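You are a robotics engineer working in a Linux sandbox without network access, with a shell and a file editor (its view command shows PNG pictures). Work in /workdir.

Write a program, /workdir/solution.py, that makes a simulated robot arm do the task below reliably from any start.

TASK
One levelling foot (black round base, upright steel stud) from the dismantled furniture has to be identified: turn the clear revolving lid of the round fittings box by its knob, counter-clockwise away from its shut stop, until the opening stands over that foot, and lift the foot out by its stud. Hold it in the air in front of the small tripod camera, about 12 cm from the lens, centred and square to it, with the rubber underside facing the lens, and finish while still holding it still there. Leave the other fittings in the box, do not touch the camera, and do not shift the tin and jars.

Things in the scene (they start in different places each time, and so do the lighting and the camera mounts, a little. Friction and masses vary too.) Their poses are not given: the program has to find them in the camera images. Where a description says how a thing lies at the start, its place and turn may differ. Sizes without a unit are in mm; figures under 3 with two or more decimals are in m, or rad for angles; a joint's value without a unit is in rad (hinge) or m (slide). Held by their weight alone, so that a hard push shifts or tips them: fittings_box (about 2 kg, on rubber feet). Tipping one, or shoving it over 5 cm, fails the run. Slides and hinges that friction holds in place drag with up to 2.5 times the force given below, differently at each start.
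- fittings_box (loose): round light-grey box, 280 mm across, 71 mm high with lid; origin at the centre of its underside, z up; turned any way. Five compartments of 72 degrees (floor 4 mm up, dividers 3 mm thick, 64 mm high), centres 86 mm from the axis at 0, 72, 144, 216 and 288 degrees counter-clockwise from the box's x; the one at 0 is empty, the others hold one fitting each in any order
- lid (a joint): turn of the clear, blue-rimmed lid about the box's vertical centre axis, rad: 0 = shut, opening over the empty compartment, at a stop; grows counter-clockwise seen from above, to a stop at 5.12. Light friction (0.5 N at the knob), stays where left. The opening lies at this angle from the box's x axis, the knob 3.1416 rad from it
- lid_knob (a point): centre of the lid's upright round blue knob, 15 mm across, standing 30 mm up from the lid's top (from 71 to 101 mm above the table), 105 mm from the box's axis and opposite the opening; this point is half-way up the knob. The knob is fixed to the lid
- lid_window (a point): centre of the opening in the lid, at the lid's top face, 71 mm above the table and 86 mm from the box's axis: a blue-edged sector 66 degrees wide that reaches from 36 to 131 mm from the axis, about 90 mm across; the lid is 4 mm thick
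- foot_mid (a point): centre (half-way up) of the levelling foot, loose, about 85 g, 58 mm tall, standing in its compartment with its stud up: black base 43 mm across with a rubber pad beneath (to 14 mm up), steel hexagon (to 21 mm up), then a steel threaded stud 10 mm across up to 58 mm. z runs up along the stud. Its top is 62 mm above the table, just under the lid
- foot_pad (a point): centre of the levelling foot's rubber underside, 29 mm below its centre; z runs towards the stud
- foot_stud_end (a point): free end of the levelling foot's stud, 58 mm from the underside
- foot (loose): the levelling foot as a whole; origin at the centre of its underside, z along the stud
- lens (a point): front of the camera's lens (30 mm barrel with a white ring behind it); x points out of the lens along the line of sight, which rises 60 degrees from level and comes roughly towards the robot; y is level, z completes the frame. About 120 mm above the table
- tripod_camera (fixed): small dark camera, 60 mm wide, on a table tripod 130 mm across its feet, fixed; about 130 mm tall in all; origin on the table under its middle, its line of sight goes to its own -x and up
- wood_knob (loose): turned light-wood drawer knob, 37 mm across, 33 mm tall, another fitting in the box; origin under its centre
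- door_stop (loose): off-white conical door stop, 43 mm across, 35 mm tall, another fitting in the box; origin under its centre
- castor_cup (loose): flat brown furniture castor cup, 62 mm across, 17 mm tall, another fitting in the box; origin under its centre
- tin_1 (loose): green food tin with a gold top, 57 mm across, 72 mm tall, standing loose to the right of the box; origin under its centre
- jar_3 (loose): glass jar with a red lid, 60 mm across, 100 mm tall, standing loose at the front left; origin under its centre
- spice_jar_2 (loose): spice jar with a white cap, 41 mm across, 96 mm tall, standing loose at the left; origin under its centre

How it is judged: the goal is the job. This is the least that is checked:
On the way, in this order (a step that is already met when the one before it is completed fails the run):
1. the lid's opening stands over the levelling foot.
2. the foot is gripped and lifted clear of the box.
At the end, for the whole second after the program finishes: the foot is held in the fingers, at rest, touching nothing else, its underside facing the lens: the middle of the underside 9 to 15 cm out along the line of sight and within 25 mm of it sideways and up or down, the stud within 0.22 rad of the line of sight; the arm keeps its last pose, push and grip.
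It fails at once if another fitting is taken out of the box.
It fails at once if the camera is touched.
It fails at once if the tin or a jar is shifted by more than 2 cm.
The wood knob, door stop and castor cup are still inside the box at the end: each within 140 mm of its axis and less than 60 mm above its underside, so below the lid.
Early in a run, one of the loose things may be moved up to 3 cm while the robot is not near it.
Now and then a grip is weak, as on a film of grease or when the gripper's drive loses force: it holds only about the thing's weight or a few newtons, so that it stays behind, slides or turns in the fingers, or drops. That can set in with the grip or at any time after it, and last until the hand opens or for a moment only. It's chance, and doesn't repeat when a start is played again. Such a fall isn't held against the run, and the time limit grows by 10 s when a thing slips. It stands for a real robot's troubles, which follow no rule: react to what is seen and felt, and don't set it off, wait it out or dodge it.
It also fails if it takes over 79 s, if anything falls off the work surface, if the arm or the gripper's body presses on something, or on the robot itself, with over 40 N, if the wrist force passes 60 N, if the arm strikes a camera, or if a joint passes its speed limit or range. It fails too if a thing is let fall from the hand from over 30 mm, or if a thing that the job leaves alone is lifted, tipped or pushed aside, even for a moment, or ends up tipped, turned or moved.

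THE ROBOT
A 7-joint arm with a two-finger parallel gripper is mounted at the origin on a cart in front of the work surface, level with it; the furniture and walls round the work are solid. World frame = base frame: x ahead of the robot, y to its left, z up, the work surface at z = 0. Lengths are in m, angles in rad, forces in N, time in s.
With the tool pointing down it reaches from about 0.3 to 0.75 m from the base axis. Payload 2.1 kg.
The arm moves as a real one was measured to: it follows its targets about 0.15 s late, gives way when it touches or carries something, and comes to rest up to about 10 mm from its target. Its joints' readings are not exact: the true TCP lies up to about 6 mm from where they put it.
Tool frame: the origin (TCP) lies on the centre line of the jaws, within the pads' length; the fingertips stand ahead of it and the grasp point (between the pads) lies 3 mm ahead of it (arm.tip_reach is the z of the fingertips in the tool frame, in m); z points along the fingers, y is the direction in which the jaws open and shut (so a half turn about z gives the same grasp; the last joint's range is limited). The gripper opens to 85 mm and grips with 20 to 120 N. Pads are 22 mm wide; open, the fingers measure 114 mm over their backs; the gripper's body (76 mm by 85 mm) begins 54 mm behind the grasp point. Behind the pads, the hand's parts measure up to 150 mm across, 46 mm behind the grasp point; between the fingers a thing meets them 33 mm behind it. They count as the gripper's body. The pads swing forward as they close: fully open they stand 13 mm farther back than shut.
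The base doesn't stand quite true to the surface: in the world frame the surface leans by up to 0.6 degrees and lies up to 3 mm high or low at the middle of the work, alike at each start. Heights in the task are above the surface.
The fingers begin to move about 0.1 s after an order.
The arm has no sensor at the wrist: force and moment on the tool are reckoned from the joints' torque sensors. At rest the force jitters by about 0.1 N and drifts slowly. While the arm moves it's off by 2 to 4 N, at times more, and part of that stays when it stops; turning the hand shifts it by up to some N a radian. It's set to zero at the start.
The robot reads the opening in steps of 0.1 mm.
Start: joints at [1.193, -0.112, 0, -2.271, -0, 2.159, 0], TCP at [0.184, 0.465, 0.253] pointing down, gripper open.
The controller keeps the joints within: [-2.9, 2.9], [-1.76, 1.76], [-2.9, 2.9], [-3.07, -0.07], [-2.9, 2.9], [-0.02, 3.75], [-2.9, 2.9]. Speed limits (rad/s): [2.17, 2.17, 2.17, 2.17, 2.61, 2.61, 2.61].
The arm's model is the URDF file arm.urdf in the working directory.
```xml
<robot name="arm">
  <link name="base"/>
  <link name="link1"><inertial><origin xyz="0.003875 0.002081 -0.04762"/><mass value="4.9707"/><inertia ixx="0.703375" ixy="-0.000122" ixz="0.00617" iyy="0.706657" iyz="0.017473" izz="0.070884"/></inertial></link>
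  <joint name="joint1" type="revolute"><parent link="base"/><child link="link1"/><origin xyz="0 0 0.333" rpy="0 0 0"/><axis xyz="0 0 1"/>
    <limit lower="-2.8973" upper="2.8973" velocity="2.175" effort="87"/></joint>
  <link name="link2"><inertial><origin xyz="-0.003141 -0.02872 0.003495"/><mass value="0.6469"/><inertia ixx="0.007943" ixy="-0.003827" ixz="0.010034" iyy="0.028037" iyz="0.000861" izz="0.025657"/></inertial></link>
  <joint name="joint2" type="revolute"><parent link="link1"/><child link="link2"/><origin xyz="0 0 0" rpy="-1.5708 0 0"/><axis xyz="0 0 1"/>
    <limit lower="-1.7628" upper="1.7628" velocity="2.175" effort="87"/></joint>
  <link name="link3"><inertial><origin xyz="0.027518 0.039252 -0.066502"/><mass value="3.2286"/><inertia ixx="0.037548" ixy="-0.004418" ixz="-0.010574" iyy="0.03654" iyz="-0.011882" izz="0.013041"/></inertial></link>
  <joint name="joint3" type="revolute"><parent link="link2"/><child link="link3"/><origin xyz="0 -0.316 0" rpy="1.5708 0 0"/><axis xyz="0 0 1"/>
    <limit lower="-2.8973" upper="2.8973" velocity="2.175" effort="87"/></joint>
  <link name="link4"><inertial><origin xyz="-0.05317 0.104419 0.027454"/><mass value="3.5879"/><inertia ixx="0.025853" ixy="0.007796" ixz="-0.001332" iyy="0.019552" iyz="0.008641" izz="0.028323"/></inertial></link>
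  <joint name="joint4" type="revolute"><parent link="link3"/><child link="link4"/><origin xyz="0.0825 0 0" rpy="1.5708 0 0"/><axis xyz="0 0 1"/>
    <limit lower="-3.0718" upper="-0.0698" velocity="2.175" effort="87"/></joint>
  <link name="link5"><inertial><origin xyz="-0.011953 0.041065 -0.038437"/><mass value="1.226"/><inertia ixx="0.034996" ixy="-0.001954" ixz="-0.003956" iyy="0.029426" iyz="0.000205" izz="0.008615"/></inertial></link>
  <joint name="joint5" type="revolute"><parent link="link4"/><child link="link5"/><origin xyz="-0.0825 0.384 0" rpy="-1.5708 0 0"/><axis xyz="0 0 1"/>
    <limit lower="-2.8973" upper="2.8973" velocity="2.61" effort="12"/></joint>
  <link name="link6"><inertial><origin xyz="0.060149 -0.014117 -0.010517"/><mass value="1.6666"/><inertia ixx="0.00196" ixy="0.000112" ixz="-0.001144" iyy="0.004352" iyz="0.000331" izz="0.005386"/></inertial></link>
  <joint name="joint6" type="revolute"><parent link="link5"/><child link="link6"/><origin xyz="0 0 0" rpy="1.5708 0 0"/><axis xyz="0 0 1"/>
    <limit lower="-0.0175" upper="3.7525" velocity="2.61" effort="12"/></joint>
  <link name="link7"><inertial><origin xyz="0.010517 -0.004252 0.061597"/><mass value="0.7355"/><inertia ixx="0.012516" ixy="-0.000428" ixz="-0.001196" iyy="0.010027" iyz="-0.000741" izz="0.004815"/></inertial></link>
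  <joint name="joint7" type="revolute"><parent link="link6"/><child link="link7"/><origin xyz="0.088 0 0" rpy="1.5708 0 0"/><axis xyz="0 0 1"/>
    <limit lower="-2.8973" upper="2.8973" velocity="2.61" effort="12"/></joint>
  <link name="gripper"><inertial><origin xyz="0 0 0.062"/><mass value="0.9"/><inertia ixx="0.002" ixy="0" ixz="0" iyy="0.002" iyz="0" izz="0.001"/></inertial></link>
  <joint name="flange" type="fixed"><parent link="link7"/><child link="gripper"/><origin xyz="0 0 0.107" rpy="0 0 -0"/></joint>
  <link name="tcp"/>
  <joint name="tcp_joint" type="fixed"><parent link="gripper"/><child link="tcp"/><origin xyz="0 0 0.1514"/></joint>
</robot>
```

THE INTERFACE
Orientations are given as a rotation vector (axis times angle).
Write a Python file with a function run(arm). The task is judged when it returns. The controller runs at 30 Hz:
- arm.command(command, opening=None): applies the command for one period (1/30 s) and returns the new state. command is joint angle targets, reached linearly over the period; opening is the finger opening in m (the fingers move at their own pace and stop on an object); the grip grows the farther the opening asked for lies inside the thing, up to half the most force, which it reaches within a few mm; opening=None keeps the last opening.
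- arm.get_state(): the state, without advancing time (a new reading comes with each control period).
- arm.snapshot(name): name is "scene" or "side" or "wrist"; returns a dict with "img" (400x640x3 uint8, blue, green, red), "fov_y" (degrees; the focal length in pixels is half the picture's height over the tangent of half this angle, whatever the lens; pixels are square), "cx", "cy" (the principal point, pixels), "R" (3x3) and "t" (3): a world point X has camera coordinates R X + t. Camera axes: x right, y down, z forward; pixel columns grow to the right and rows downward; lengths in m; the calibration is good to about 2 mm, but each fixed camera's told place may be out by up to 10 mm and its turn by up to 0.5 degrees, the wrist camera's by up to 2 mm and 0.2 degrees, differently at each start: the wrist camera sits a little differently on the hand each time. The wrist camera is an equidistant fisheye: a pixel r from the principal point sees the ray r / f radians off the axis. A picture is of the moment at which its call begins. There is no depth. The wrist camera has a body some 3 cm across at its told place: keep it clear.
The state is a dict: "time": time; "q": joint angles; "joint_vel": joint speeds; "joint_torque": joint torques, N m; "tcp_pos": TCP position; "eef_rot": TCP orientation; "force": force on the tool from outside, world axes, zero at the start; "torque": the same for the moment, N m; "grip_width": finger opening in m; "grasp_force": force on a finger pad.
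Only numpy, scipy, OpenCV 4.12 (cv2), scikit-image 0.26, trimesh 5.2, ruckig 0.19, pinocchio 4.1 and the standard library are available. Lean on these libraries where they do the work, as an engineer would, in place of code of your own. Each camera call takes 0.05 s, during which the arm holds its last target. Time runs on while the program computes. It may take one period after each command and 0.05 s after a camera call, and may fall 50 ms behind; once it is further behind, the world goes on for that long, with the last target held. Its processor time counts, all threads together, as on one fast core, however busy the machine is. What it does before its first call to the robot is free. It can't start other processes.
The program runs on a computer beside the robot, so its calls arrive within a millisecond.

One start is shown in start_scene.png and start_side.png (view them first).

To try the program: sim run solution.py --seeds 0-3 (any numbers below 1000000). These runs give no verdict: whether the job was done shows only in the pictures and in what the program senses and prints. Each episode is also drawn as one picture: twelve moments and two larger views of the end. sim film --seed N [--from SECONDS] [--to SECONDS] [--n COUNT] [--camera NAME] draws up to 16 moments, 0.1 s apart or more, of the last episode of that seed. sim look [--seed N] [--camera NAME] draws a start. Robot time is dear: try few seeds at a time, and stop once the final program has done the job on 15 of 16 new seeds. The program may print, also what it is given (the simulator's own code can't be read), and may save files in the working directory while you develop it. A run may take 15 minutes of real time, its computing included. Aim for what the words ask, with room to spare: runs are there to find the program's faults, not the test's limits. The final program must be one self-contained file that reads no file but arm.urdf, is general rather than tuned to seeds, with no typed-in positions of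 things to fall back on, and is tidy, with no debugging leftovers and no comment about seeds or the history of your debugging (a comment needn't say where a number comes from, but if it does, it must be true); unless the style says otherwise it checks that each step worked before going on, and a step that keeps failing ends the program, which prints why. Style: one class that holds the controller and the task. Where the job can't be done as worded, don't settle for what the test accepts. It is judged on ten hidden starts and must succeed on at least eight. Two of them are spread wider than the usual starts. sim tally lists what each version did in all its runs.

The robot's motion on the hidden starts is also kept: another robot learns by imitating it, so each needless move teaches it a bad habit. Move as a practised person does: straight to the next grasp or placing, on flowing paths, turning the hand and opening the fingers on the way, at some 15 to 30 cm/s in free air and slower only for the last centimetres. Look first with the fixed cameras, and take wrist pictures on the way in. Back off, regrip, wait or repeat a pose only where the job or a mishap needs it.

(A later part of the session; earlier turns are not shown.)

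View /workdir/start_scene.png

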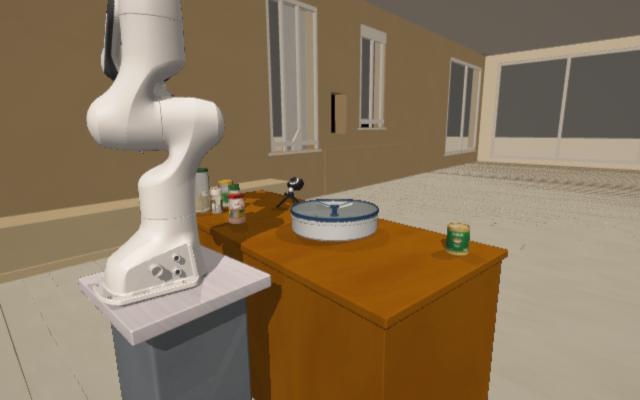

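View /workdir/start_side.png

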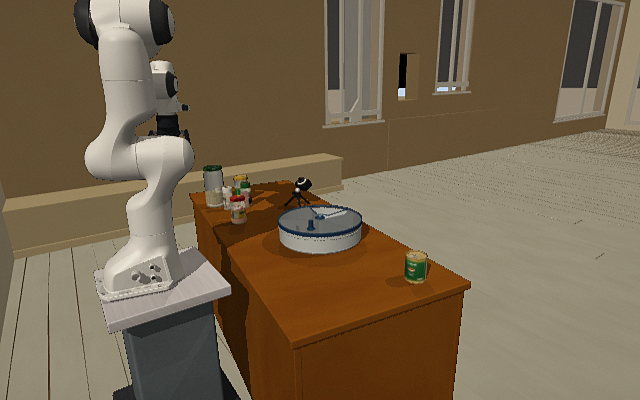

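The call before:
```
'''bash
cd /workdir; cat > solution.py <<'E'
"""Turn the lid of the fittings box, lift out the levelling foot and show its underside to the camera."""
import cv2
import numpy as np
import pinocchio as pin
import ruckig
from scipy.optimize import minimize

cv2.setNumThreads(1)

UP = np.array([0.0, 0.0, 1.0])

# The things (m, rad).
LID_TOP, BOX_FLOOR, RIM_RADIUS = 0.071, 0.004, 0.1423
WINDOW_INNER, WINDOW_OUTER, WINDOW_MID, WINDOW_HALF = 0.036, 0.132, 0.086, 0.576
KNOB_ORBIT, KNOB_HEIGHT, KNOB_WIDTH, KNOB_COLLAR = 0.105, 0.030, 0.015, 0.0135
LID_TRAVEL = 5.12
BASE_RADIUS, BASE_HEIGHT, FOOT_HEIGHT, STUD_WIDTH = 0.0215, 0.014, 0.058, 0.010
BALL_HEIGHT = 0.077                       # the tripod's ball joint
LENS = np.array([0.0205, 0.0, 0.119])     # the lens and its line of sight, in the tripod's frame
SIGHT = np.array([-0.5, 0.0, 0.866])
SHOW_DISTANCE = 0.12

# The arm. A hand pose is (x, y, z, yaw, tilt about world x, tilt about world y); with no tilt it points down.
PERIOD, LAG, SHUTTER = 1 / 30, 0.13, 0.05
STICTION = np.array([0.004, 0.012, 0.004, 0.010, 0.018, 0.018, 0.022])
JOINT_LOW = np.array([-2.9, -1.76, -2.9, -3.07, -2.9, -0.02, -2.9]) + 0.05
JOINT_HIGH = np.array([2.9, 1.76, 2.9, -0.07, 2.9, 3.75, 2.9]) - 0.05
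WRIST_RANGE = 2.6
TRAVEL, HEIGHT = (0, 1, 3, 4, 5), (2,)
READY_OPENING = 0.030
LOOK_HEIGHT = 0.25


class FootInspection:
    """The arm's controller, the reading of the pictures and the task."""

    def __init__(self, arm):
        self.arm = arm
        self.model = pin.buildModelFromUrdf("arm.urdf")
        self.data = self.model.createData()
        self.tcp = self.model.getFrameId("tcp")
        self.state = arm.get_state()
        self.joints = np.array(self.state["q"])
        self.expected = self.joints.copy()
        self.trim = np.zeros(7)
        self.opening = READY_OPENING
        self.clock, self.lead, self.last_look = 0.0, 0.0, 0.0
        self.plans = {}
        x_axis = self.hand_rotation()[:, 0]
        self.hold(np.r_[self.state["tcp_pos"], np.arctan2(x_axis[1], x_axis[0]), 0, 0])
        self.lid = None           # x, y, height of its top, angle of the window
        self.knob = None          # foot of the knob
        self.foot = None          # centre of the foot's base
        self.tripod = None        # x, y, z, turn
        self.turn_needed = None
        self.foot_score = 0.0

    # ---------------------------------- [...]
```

View /workdir/m.png

```text
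seed 0: ran (17.15 s)
  peaks (forces smoothed over 0.04 s; joint_speed as a share of its limit): {'wrist_N': 9.36, 'joint_speed': 0.78}
  printed:
    0.00 reach_knob [0.1843 0.4643 0.2531] w 0.08536 F [0. 0. 0.] g 0 q7 0.00
    5.15 grip [ 0.6151 -0.156   0.1059] w 0.03003 F [ -2.5 -10.2  -1. ] g 0 q7 1.39
    5.42 turn_lid [ 0.6112 -0.16    0.1065] w 0.013640000000000001 F [ -3.2 -11.3   2.1] g 29 q7 1.40
    8.88 reach_stud [ 0.4597 -0.2911  0.1051] w 0.013640000000000001 F [-5.8  0.1 -0.9] g 29 q7 -2.61
    8.88 release [ 0.4597 -0.2911  0.1051] w 0.013640000000000001 F [-5.8  0.1 -0.9] g 29 q7 -2.61
    11.73 grip [ 0.5527 -0.125   0.0537] w 0.03003 F [-4.2 -0.4 -1. ] g 0 q7 -2.27
    12.03 show_foot [ 0.558  -0.1272  0.059 ] w 0.00781 F [-3.7 -0.6 -2.6] g 59 q7 -2.27
    Done: the foot is held in front of the lens.
    15.65 data/run_1799217257008341959.pkl w 0.00781 err [-0.      0.0001 -0.001 ]
seed 0 drawn, picture: /workdir/pics/film_7_0.png
1 run
0.00 0  fit_lid [ 0.5185 -0.1824  0.0539 -2.6964] 0.779 0.7473
0.00 1  fit_lid [ 0.5308 -0.1903  0.0656 -2.6828] 0.4382 0.4591
0.43 2 reach_knob fit_lid [ 0.4585 -0.2424  0.071  -3.1416] 0.0 0.0
0.43 2 reach_knob find_tripod [ 0.6097  0.3067 -0.0025  0.6495] 0.6591
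0.82 3 reach_knob fit_lid [ 0.4628 -0.1879  0.0648  1.7057] 0.0215 0.0909
0.82 3 reach_knob find_tripod [0.5898 0.3067 0.0109 0.6294] 0.7415
1.20 4 reach_knob fit_lid [ 0.5264 -0.1946  0.0697  2.5861] 0.2917 0.2125
1.20 4 reach_knob find_tripod [ 0.6025  0.304  -0.0024  0.5977] 0.4772
1.58 5 reach_knob fit_lid [ 0.5282 -0.1943  0.0725 -2.6109] 0.5475 0.5615
1.58 5 reach_knob fit_standing_foot [ 0.5727 -0.1211  0.0125] 0.2877
1.58 5 reach_knob find_tripod [0.2406 0.1019 0.     0.5962] 0.0891
1.97 6 reach_knob fit_lid [ 0.5241 -0.195   0.0776 -2.661 ] 0.9083 0.9669
1.97 6 reach_knob fit_standing_foot [ 0.5655 -0.12    0.0176] 0.5214
1.97 6 reach_knob find_tripod [ 0.4006  0.4205  0.     -0.1906] 0.1106
2.38 7 reach_knob fit_lid [ 0.522  -0.198   0.0752 -2.6637] 0.883 0.9895
2.38 7 reach_knob fit_standing_foot [ 0.5626 -0.1225  0.0152] 0.5891
2.38 7 reach_knob find_tripod [0.2444 0.0063 0.     0.8132] 0.1073
2.38 7 reach_knob fit_knob [ 0.6133 -0.1499  0.0752] 1.116
2.80 8 reach_knob fit_lid [ 0.5209 -0.1996  0.0748 -2.6684] 0.6185 0.768
2.80 8 reach_knob fit_standing_foot [ 0.5613 -0.1239  0.0148] 0.6084
2.80 8 reach_knob find_tripod [0.5821 0.2869 0.003  0.6254] 0.8308
2.80 8 reach_knob fit_knob [ 0.5944 -0.1718  0.0748] 0.0
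3.22 9 reach_knob fit_lid [ 0.5179 -0.2037  0.0716 -2.6628] 0.5828 0.7204
3.22 9 reach_knob fit_standing_foot [ 0.5588 -0.1275  0.0116] 0.8241
3.22 9 reach_knob find_tripod [ 0.2619 -0.097   0.     -0.1409] 0.1522
3.22 9 reach_knob fit_knob [ 0.593  -0.1373  0.0716] 0.0033
3.63 10 reach_knob fit_lid [ 0.5154 -0.2042  0.0703 -2.6581] 0.5696 0.4096
3.63 10 reach_knob fit_standing_foot [ 0.5568 -0.1278  0.0103] 0.8307
3.63 10 reach_knob find_tripod [0.323  0.0334 0.     0.3132] 0.0892
3.63 10 reach_knob fit_knob [ 0.6104 -0.1551  0.0703] 0.5753
4.05 11 reach_knob fit_lid [ 0.516  -0.2039  0.0718 -2.6705] 0.5416 0.4085
4.05 11 reach_knob fit_standing_foot [ 0.5571 -0.1269  0.0118] 0.7499
4.05 11 reach_knob find_tripod [ 0.7051 -0.0043  0.     -0.1103] 0.0262
4.05 11 reach_knob fit_knob [ 0.6096 -0.1547  0.0718] 0.4018
4.47 12 reach_knob fit_lid [ 0.5155 -0.2036  0.0709 -2.6607] 0.5804 0.4034
4.47 12 reach_knob fit_standing_foot [ 0.5567 -0.127   0.0109] 0.7889
4.47 12 reach_knob find_tripod [ 0.6924 -0.121   0.     -0.9681] 0.026
4.47 12 reach_knob fit_knob [ 0.6098 -0.1546  0.0709] 0.4978
9.48 13 release fit_lid [ 0.506  -0.1975  0.069   1.1075] 0.5208 0.3636
9.48 13 release fit_standing_foot [ 0.5463 -0.1005  0.009 ] 0.2551
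9.90 14 release fit_lid [ 0.5057 -0.1984  0.0694  1.0972] 0.6246 0.413
9.90 14 release fit_standing_foot [ 0.5441 -0.1175  0.0094] 0.5025
10.32 15 release fit_lid [ 0.5081 -0.1994  0.0706  1.0943] 0.6413 0.4518
10.32 15 release fit_standing_foot [ 0.5489 -0.1249  0.0106] 0.7373
10.73 16 release fit_lid [ 0.5103 -0.2004  0.0709  1.0984] 0.5817 0.7566
10.73 16 release fit_standing_foot [ 0.5508 -0.1247  0.0109] 0.9818
11.15 17 release fit_lid [ 0.5103 -0.2001  0.071   1.1013] 0.5387 0.6026
11.15 17 release fit_standing_foot [ 0.5514 -0.1245  0.011 ] 0.8911
13.13 18 show_foot find_tripod [ 0.5559 -0.0693  0.     -0.4286] 0.1485
13.52 19 show_foot find_tripod [ 0.6022 -0.0996  0.      0.5369] 0.1855
13.90 20 show_foot find_tripod [ 0.6183 -0.1093  0.      0.7251] 0.1541
14.28 21 show_foot find_tripod [0.5854 0.2947 0.0002 0.6407] 0.7308
14.67 22 show_foot find_tripod [0.5873 0.2962 0.0019 0.6473] 0.8715
15.65 23 show_foot find_tripod [0.5877 0.2943 0.0057 0.638 ] 0.8355
0.23 reach_knob [0.1843 0.4643 0.2531] [-1.  1. -0.] v 0.00 [-0. -0. -0.] 0.0820 0
0.33 reach_knob [0.1845 0.4638 0.2528] [-3.  5. -0.] v 0.01 [-1. -0.  0.] 0.0686 0
0.43 reach_knob [0.1875 0.4616 0.2519] [-7. 15. -1.] v 0.04 [-1.  0. -0.] 0.0541 0
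0.58 reach_knob [0.1988 0.4504 0.2509] [-8. 26. -2.] v 0.11 [-2.  2. -2.] 0.0312 0
0.68 reach_knob [0.2092 0.4363 0.2507] [-10.  34.  -2.] v 0.18 [-2.  2. -1.] 0.0300 0
0.78 reach_knob [0.2229 0.4152 0.2506] [-10.  37.  -3.] v 0.25 [-1.  3. -0.] 0.0300 0
0.93 reach_knob [0.245  0.3753 0.2502] [-8. 33. -3.] v 0.30 [ 2. -2. -2.] 0.0300 0
1.03 reach_knob [0.2569 0.3498 0.2502] [-10.  32.  -3.] v 0.28 [ 1.  1. -0.] 0.0300 0
1.13 reach_knob [0.2687 0.3244 0.25  ] [-12.  31.  -3.] v 0.28 [ 1.  1. -2.] 0.0300 0
1.28 reach_knob [0.2873 0.2866 0.2496] [-14.  30.  -4.] v 0.28 [ 0. -0.  1.] 0.0300 0
1.38 reach_knob [0.2995 0.2626 0.2496] [-16.  30.  -4.] v 0.27 [ 1.  1. -2.] 0.0300 0
1.48 reach_knob [0.3119 0.239  0.2499] [-17.  31.  -3.] v 0.27 [ 1. -0. -1.] 0.0300 0
1.58 reach_knob [0.3253 0.2149 0.2509] [-21.  38.  -2.] v 0.28 [ 2.  0. -1.] 0.0300 0
1.73 reach_knob [0.3475 0.1787 0.2544] [-15.  32.   1.] v 0.28 [ 2. -0. -1.] 0.0300 0
1.83 reach_knob [0.36   0.1553 0.2552] [-16.  33.   2.] v 0.27 [ 3. -0. -1.] 0.0300 0
1.93 reach_knob [0.3717 0.131  0.2563] [-17.  33.   3.] v 0.27 [ 3. -1. -1.] 0.0300 0
2.08 reach_knob [0.3896 0.0935 0.2577] [-19.  31.   5.] v 0.28 [ 3. -3. -1.] 0.0300 0
2.18 reach_knob [0.4008 0.0704 0.2578] [-22.  30.   5.] v 0.26 [ 3. -1. -1.] 0.0300 0
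2.28 reach_knob [0.4133 0.0478 0.2582] [-25.  25.   5.] v 0.26 [ 2. -1. -1.] 0.0300 0
2.38 reach_knob [0.4266 0.0296 0.259 ] [-30.  23.   6.] v 0.23 [ 2. -3. -2.] 0.0300 0
2.53 reach_knob [0.4478 0.0107 0.2585] [-27.  19.   5.] v 0.19 [ 2. -4. -0.] 0.0300 0
2.63 reach_knob [0.4616 0.0021 0.2566] [-28.  25.   3.] v 0.16 [ 4. -4. -1.] 0.0300 0
2.73 reach_knob [ 0.4763 -0.0081  0.2548] [-28.  30.   2.] v 0.18 [ 3. -5. -2.] 0.0300 0
2.88 reach_knob [ 0.4996 -0.0288  0.2527] [-26.  31.   0.] v 0.21 [ 3. -5. -1.] 0.0300 0
2.98 reach_knob [ 0.5147 -0.0444  0.2513] [-26.  31.   2.] v 0.22 [ 2. -6. -1.] 0.0300 0
3.08 reach_knob [ 0.53   -0.0591  0.2498] [-25.  31.   9.] v 0.21 [ 3. -7. -1.] 0.0300 0
3.18 reach_knob [ 0.5456 -0.0742  0.2464] [-23.  31.  19.] v 0.22 [ 1. -9.  1.] 0.0300 0
3.33 reach_knob [ 0.5664 -0.0999  0.2287] [-24.  27.  25.] v 0.25 [ 1. -9. -0.] 0.0300 0
3.43 reach_knob [ 0.579  -0.1168  0.2112] [-24.  22.  23.] v 0.27 [ -2. -10.  -1.] 0.0300 0
3.53 reach_knob [ 0.5925 -0.1299  0.1929] [-18.  17.  21.] v 0.26 [-1. -8. -1.] 0.0300 0
3.63 reach_knob [ 0.6039 -0.14    0.1749] [-9. 10. 21.] v 0.24 [ -0. -11.  -2.] 0.0300 0
3.78 reach_knob [ 0.6097 -0.1473  0.1473] [-3.  3.  5.] v 0.19 [ -1. -10.  -1.] 0.0300 0
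3.88 reach_knob [ 0.6091 -0.1474  0.1327] [-3.  4. -6.] v 0.15 [ -1. -10.  -2.] 0.0300 0
3.98 reach_knob [ 0.611  -0.1475  0.1285] [ -0.   6. -10.] v 0.05 [-4. -8. -2.] 0.0300 0
4.13 reach_knob [ 0.6171 -0.1524  0.1406] [7. 3. 3.] v 0.10 [ -0. -10.  -1.] 0.0300 0
4.23 reach_knob [ 0.6183 -0.1557  0.1483] [ 8. -1. 13.] v 0.08 [-0. -9.  1.] 0.0300 0
4.33 reach_knob [ 0.6148 -0.1563  0.1456] [ 4. -1. 12.] v 0.04 [-1. -9. -1.] 0.0300 0
4.43 reach_knob [ 0.6089 -0.1547  0.1385] [-1.  0.  7.] v 0.09 [-1. -9. -2.] 0.0300 0
4.58 reach_knob [ 0.6046 -0.152   0.1291] [-6.  3.  6.] v 0.07 [ -1. -10.  -0.] 0.0300 0
4.68 reach_knob [ 0.6035 -0.1513  0.1222] [-6.  3.  7.] v 0.07 [ -2. -10.   0.] 0.0300 0
4.78 reach_knob [ 0.6032 -0.1517  0.1135] [-7.  3.  6.] v 0.09 [ -2. -10.  -0.] 0.0300 0
4.88 reach_knob [ 0.6052 -0.1528  0.1056] [-5.  2.  3.] v 0.08 [ -2. -10.  -1.] 0.0300 0
4.98 reach_knob [ 0.6079 -0.154   0.1011] [-2.  1. -0.] v 0.05 [ -2. -10.  -2.] 0.0300 0
5.08 reach_knob [ 0.6115 -0.1551  0.1027] [ 2. -0.  1.] v 0.04 [-3. -9. -1.] 0.0300 0
5.18 grip [ 0.6159 -0.1564  0.1069] [ 6. -2.  5.] v 0.06 [ -5. -11.  -2.] 0.0300 1
5.28 grip [ 0.615  -0.157   0.1067] [ 5. -2.  5.] v 0.01 [ -9. -12.   5.] 0.0265 4
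5.38 grip [ 0.611  -0.16    0.1064] [ 1. -5.  5.] v 0.05 [ -2. -10.   1.] 0.0138 24
5.48 turn_lid [ 0.6112 -0.1599  0.1065] [ 0.  0. -0.] v 0.00 [ -5. -12.   2.] 0.0136 29
5.58 turn_lid [ 0.611  -0.1603  0.1066] [ 0. -1.  0.] v 0.00 [  0. -10.  -1.] 0.0136 29
5.68 turn_lid [ 0.6111 -0.1602  0.1066] [ 1. -3.  0.] v 0.00 [ -1. -10.  -1.] 0.0136 29
5.78 turn_lid [ 0.6111 -0.1598  0.1066] [ 4. -7.  0.] v 0.00 [ -4. -11.   1.] 0.0136 29
5.88 turn_lid [ 0.6104 -0.1577  0.1066] [  7. -12.  -0.] v 0.02 [ -3. -11.   1.] 0.0136 29
5.98 turn_lid [ 0.6079 -0.1522  0.1066] [ 10. -15.  -0.] v 0.06 [ -3. -11.   1.] 0.0136 29
6.08 turn_lid [ 0.6036 -0.1442  0.1065] [ 15. -16.  -0.] v 0.09 [ -1. -10.  -1.] 0.0136 29
6.18 turn_lid [ 0.5975 -0.135   0.1064] [ 20. -17.  -0.] v 0.11 [  1. -11.   0.] 0.0136 29
6.28 turn_lid [ 0.5893 -0.1253  0.1063] [ 26. -16.  -0.] v 0.13 [  1. -11.   0.] 0.0136 29
6.38 turn_lid [ 0.5781 -0.1152  0.1062] [ 30. -13.  -0.] v 0.15 [  3. -10.   2.] 0.0136 29
6.48 turn_lid [ 0.5645 -0.1063  0.1061] [33. -9. -0.] v 0.16 [ 4. -9.  2.] 0.0136 29
6.58 turn_lid [ 0.5493 -0.0996  0.106 ] [35. -4. -0.] v 0.17 [ 5. -6.  0.] 0.0136 29
6.68 turn_lid [ 0.5331 -0.0953  0.1058] [36.  2. -0.] v 0.17 [ 6. -3.  0.] 0.0136 29
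6.78 turn_lid [ 0.516  -0.0937  0.1057] [36.  7. -0.] v 0.17 [ 5. -1.  1.] 0.0136 29
6.88 turn_lid [ 0.4981 -0.0951  0.1056] [34. 12. -0.] v 0.18 [7. 4. 2.] 0.0136 29
6.98 turn_lid [ 0.4803 -0.0996  0.1055] [31. 17. -0.] v 0.18 [5. 4. 0.] 0.0136 29
7.08 turn_lid [ 0.4631 -0.1074  0.1053] [27. 21. -0.] v 0.19 [4. 5. 2.] 0.0136 29
7.18 turn_lid [ 0.4464 -0.119   0.1052] [21. 23. -0.] v 0.20 [5. 5. 0.] 0.0136 29
7.28 turn_lid [ 0.4321 -0.1338  0.105 ] [16. 23. -0.] v 0.21 [ 5.  3. -1.] 0.0136 29
7.38 turn_lid [ 0.4213 -0.1502  0.1049] [11. 23. -0.] v 0.20 [ 6.  2. -0.] 0.0136 29
7.48 turn_lid [ 0.4145 -0.1665  0.1048] [ 7. 24. -0.] v 0.18 [ 9.  2. -4.] 0.0136 29
7.58 turn_lid [ 0.4099 -0.182   0.1048] [ 3. 26. -0.] v 0.16 [10.  4. -5.] 0.0136 29
7.68 turn_lid [ 0.4071 -0.1979  0.1048] [-2. 27. -0.] v 0.16 [ 7.  4. -5.] 0.0136 29
7.78 turn_lid [ 0.4072 -0.2142  0.1048] [-7. 28. -0.] v 0.16 [ 6.  6. -5.] 0.0136 29
7.88 turn_lid [ 0.4107 -0.2299  0.1048] [-11.  27.  -0.] v 0.16 [ 2.  5. -1.] 0.0136 29
7.98 turn_lid [ 0.4163 -0.2445  0.1048] [-14.  26.  -0.] v 0.16 [ 1.  4. -1.] 0.0136 29
8.08 turn_lid [ 0.4238 -0.2579  0.1048] [-15.  22.  -0.] v 0.15 [ 1.  5. -1.] 0.0136 29
8.18 turn_lid [ 0.4325 -0.2692  0.1049] [-14.  17.   0.] v 0.14 [-2.  3.  0.] 0.0136 29
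8.28 turn_lid [ 0.4409 -0.2777  0.1049] [-12.  13.   0.] v 0.12 [-4.  3.  2.] 0.0136 29
8.38 turn_lid [ 0.4481 -0.2836  0.1049] [-9.  9.  0.] v 0.09 [-5.  1.  2.] 0.0136 29
8.48 turn_lid [ 0.4538 -0.2876  0.105 ] [-6.  6.  0.] v 0.07 [-4.  0.  2.] 0.0136 29
8.58 turn_lid [ 0.4579 -0.2901  0.1051] [-3.  3.  0.] v 0.05 [-5.  1.  0.] 0.0136 29
8.68 turn_lid [ 0.4597 -0.2911  0.1051] [-1.  2.  0.] v 0.02 [-6.  0. -1.] 0.0136 29
8.78 turn_lid [ 0.4597 -0.2911  0.1051] [-1.  2.  0.] v 0.00 [-6.  0. -1.] 0.0136 29
8.88 turn_lid [ 0.4597 -0.2911  0.1051] [-1.  2.  0.] v 0.00 [-6.  0. -1.] 0.0136 29
8.98 release [ 0.4597 -0.2911  0.1051] [-1.  2.  0.] v 0.00 [-6.  0. -1.] 0.0136 29
9.08 release [ 0.4597 -0.2911  0.1051] [-1.  2.  0.] v 0.00 [-6. -0. -1.] 0.0270 0
9.18 release [ 0.4597 -0.2911  0.1051] [-1.  2. -1.] v 0.00 [-6. -0. -1.] 0.0300 0
9.28 release [ 0.4603 -0.2915  0.106 ] [-1.  1. -4.] v 0.01 [-6. -0. -1.] 0.0300 0
9.38 release [ 0.4628 -0.293   0.1096] [ 2. -0. -9.] v 0.05 [-5.  0. -2.] 0.0300 0
9.48 release [ 0.4668 -0.2957  0.1169] [  6.  -3. -16.] v 0.09 [-4. -1. -3.] 0.0300 0
9.63 release [ 0.47   -0.298   0.1349] [  7.  -8. -12.] v 0.12 [-5. -2. -2.] 0.0300 0
9.73 release [ 0.4693 -0.2954  0.147 ] [  3. -12.  -6.] v 0.12 [-5. -3. -1.] 0.0300 0
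9.83 release [ 0.4693 -0.2873  0.1556] [ -4. -16.   0.] v 0.12 [-4. -3.  1.] 0.0300 0
9.98 release [ 0.4735 -0.2644  0.1551] [-16. -21.  -1.] v 0.16 [-6. -4.  0.] 0.0300 0
10.08 release [ 0.4796 -0.243   0.151 ] [-22. -21.  -5.] v 0.23 [-6. -0. -1.] 0.0300 0
10.18 release [ 0.4898 -0.2202  0.1499] [-23. -22.  -6.] v 0.25 [-5. -2. -1.] 0.0300 0
10.28 release [ 0.5017 -0.1977  0.1515] [-19. -22.  -4.] v 0.26 [-5. -2. -1.] 0.0300 0
10.43 release [ 0.5192 -0.1677  0.1555] [-10. -22.  -0.] v 0.23 [-4.  0. -1.] 0.0300 0
10.53 release [ 0.5258 -0.1504  0.1563] [ -8. -19.   0.] v 0.18 [-6. -1. -1.] 0.0300 0
10.63 release [ 0.5308 -0.1362  0.1572] [ -6. -14.   1.] v 0.15 [-4. -1. -0.] 0.0300 0
10.73 release [ 0.5343 -0.1273  0.1576] [-6. -9.  5.] v 0.10 [-5. -0.  1.] 0.0300 0
10.88 release [ 0.5411 -0.1251  0.1555] [-4. -4. 12.] v 0.05 [-6.  1.  2.] 0.0300 0
10.98 release [ 0.5448 -0.1279  0.1503] [-3. -4. 18.] v 0.07 [-5. -0.  0.] 0.0300 0
11.08 release [ 0.5476 -0.1304  0.1399] [-2. -6. 23.] v 0.11 [-6. -1. -1.] 0.0300 0
11.23 release [ 0.5493 -0.1294  0.1152] [-2. -5. 22.] v 0.17 [-5. -1. -0.] 0.0300 0
11.33 release [ 0.5481 -0.1264  0.0945] [-3. -2. 16.] v 0.21 [-6. -1. -1.] 0.0300 0
11.43 release [ 0.5496 -0.1247  0.0774] [-2. -0. 11.] v 0.17 [-5. -0. -2.] 0.0300 0
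11.53 release [ 0.5518 -0.1243  0.0653] [0. 0. 6.] v 0.12 [-5.  0. -0.] 0.0300 0
11.63 release [ 0.5525 -0.1244  0.057 ] [ 1.  0. -0.] v 0.08 [-5. -0. -0.] 0.0300 0
11.73 release [ 0.5527 -0.125   0.0537] [ 1. -1. -3.] v 0.03 [-4. -0. -1.] 0.0300 0
11.83 grip [ 0.555  -0.1261  0.0554] [ 4. -2. -1.] v 0.03 [-4. -0. -1.] 0.0300 0
11.93 grip [ 0.5575 -0.1269  0.0578] [ 6. -2.  1.] v 0.03 [-3. -0. -1.] 0.0167 0
12.03 grip [ 0.558  -0.1272  0.059 ] [ 7. -3.  2.] v 0.01 [-4. -1. -3.] 0.0078 59
12.13 show_foot [ 0.558 -0.127  0.059] [ 7. -3.  2.] v 0.00 [-4. -1. -3.] 0.0078 59
12.23 show_foot [ 0.558  -0.1269  0.059 ] [ 7. -2. -1.] v 0.00 [-4. -1. -3.] 0.0078 59
12.33 show_foot [ 0.5565 -0.1264  0.0602] [ 5. -2. -8.] v 0.02 [-4. -0. -2.] 0.0078 59
12.43 show_foot [ 0.5543 -0.1255  0.0645] [  3.  -1. -16.] v 0.05 [-4. -0. -4.] 0.0078 59
12.53 show_foot [ 0.5533 -0.1248  0.0738] [  2.  -0. -24.] v 0.09 [-4.  0. -4.] 0.0078 59
12.63 show_foot [ 0.5539 -0.1245  0.0894] [  2.  -0. -28.] v 0.16 [-5. -0. -3.] 0.0078 59
12.73 show_foot [ 0.5541 -0.1243  0.1102] [  3.   0. -27.] v 0.21 [-5. -0. -2.] 0.0078 59
12.83 show_foot [ 0.5531 -0.1241  0.1331] [  2.   0. -24.] v 0.23 [-4. -1. -2.] 0.0078 59
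12.93 show_foot [ 0.5518 -0.1238  0.1554] [  0.  -1. -22.] v 0.22 [-5. -2. -1.] 0.0078 59
13.03 show_foot [ 0.5513 -0.1218  0.1763] [  0.  -5. -21.] v 0.21 [-4. -2. -2.] 0.0078 59
13.13 show_foot [ 0.5516 -0.116   0.1959] [  2. -14. -26.] v 0.20 [-4. -2. -1.] 0.0078 59
13.28 show_foot [ 0.5481 -0.0976  0.2206] [ -1. -20. -24.] v 0.21 [-5. -4. -3.] 0.0078 59
13.38 show_foot [ 0.5477 -0.0798  0.2368] [  1. -25. -22.] v 0.24 [-6. -2. -3.] 0.0078 59
13.48 show_foot [ 0.5507 -0.0565  0.2549] [  5. -27. -12.] v 0.30 [-6. -1. -1.] 0.0078 59
13.63 show_foot [ 0.5478 -0.0147  0.2743] [  4. -22.   3.] v 0.31 [-4. -2. -1.] 0.0078 59
13.73 show_foot [0.5436 0.01   0.2777] [  2. -23.   6.] v 0.25 [-3. -1. -1.] 0.0078 59
13.83 show_foot [0.5403 0.0339 0.2757] [  0. -24.   4.] v 0.24 [-5. -2. -1.] 0.0078 59
13.98 show_foot [0.5369 0.0703 0.2714] [ -1. -25.  -0.] v 0.25 [-5. -1. -1.] 0.0078 59
14.08 show_foot [0.5346 0.0939 0.2703] [ -2. -26.  -1.] v 0.24 [-5. -1. -1.] 0.0078 59
14.18 show_foot [0.5324 0.1173 0.2703] [ -2. -28.  -1.] v 0.24 [-4. -2. -0.] 0.0078 59
14.28 show_foot [0.529  0.1415 0.2687] [ -4. -35.  -3.] v 0.24 [-5. -1. -1.] 0.0078 59
14.43 show_foot [0.5211 0.1766 0.2618] [-11. -29.  -9.] v 0.24 [-5. -2. -2.] 0.0078 59
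14.53 show_foot [0.5185 0.1977 0.2611] [-14. -28.  -8.] v 0.21 [-6. -2. -3.] 0.0078 59
14.63 show_foot [0.5213 0.2209 0.2681] [-11. -20.  -1.] v 0.24 [-5. -1. -3.] 0.0078 59
14.78 show_foot [0.5261 0.2451 0.2757] [-7. -8.  6.] v 0.17 [-4.  1. -1.] 0.0078 59
14.88 show_foot [0.5288 0.2509 0.274 ] [-5. -5.  4.] v 0.07 [-5. -1. -2.] 0.0078 59
14.98 show_foot [0.5336 0.2522 0.2727] [-1. -4.  2.] v 0.05 [-5. -0. -2.] 0.0078 59
15.08 show_foot [0.5361 0.2525 0.271 ] [ 1. -4.  0.] v 0.03 [-5. -1. -1.] 0.0078 59
15.18 show_foot [0.5358 0.2533 0.2692] [ 1. -3. -2.] v 0.02 [-5. -1. -1.] 0.0078 59
15.28 show_foot [0.5351 0.2546 0.269 ] [ 0. -2. -2.] v 0.01 [-5. -2. -0.] 0.0078 59
15.38 show_foot [0.5347 0.2556 0.2691] [-0. -1. -2.] v 0.01 [-5. -2. -1.] 0.0078 59
15.48 show_foot [0.5345 0.2561 0.2693] [-0. -0. -1.] v 0.01 [-5. -2. -1.] 0.0078 59
15.58 show_foot [0.5346 0.2564 0.2695] [-0. -0. -1.] v 0.00 [-5. -2. -1.] 0.0078 59
```

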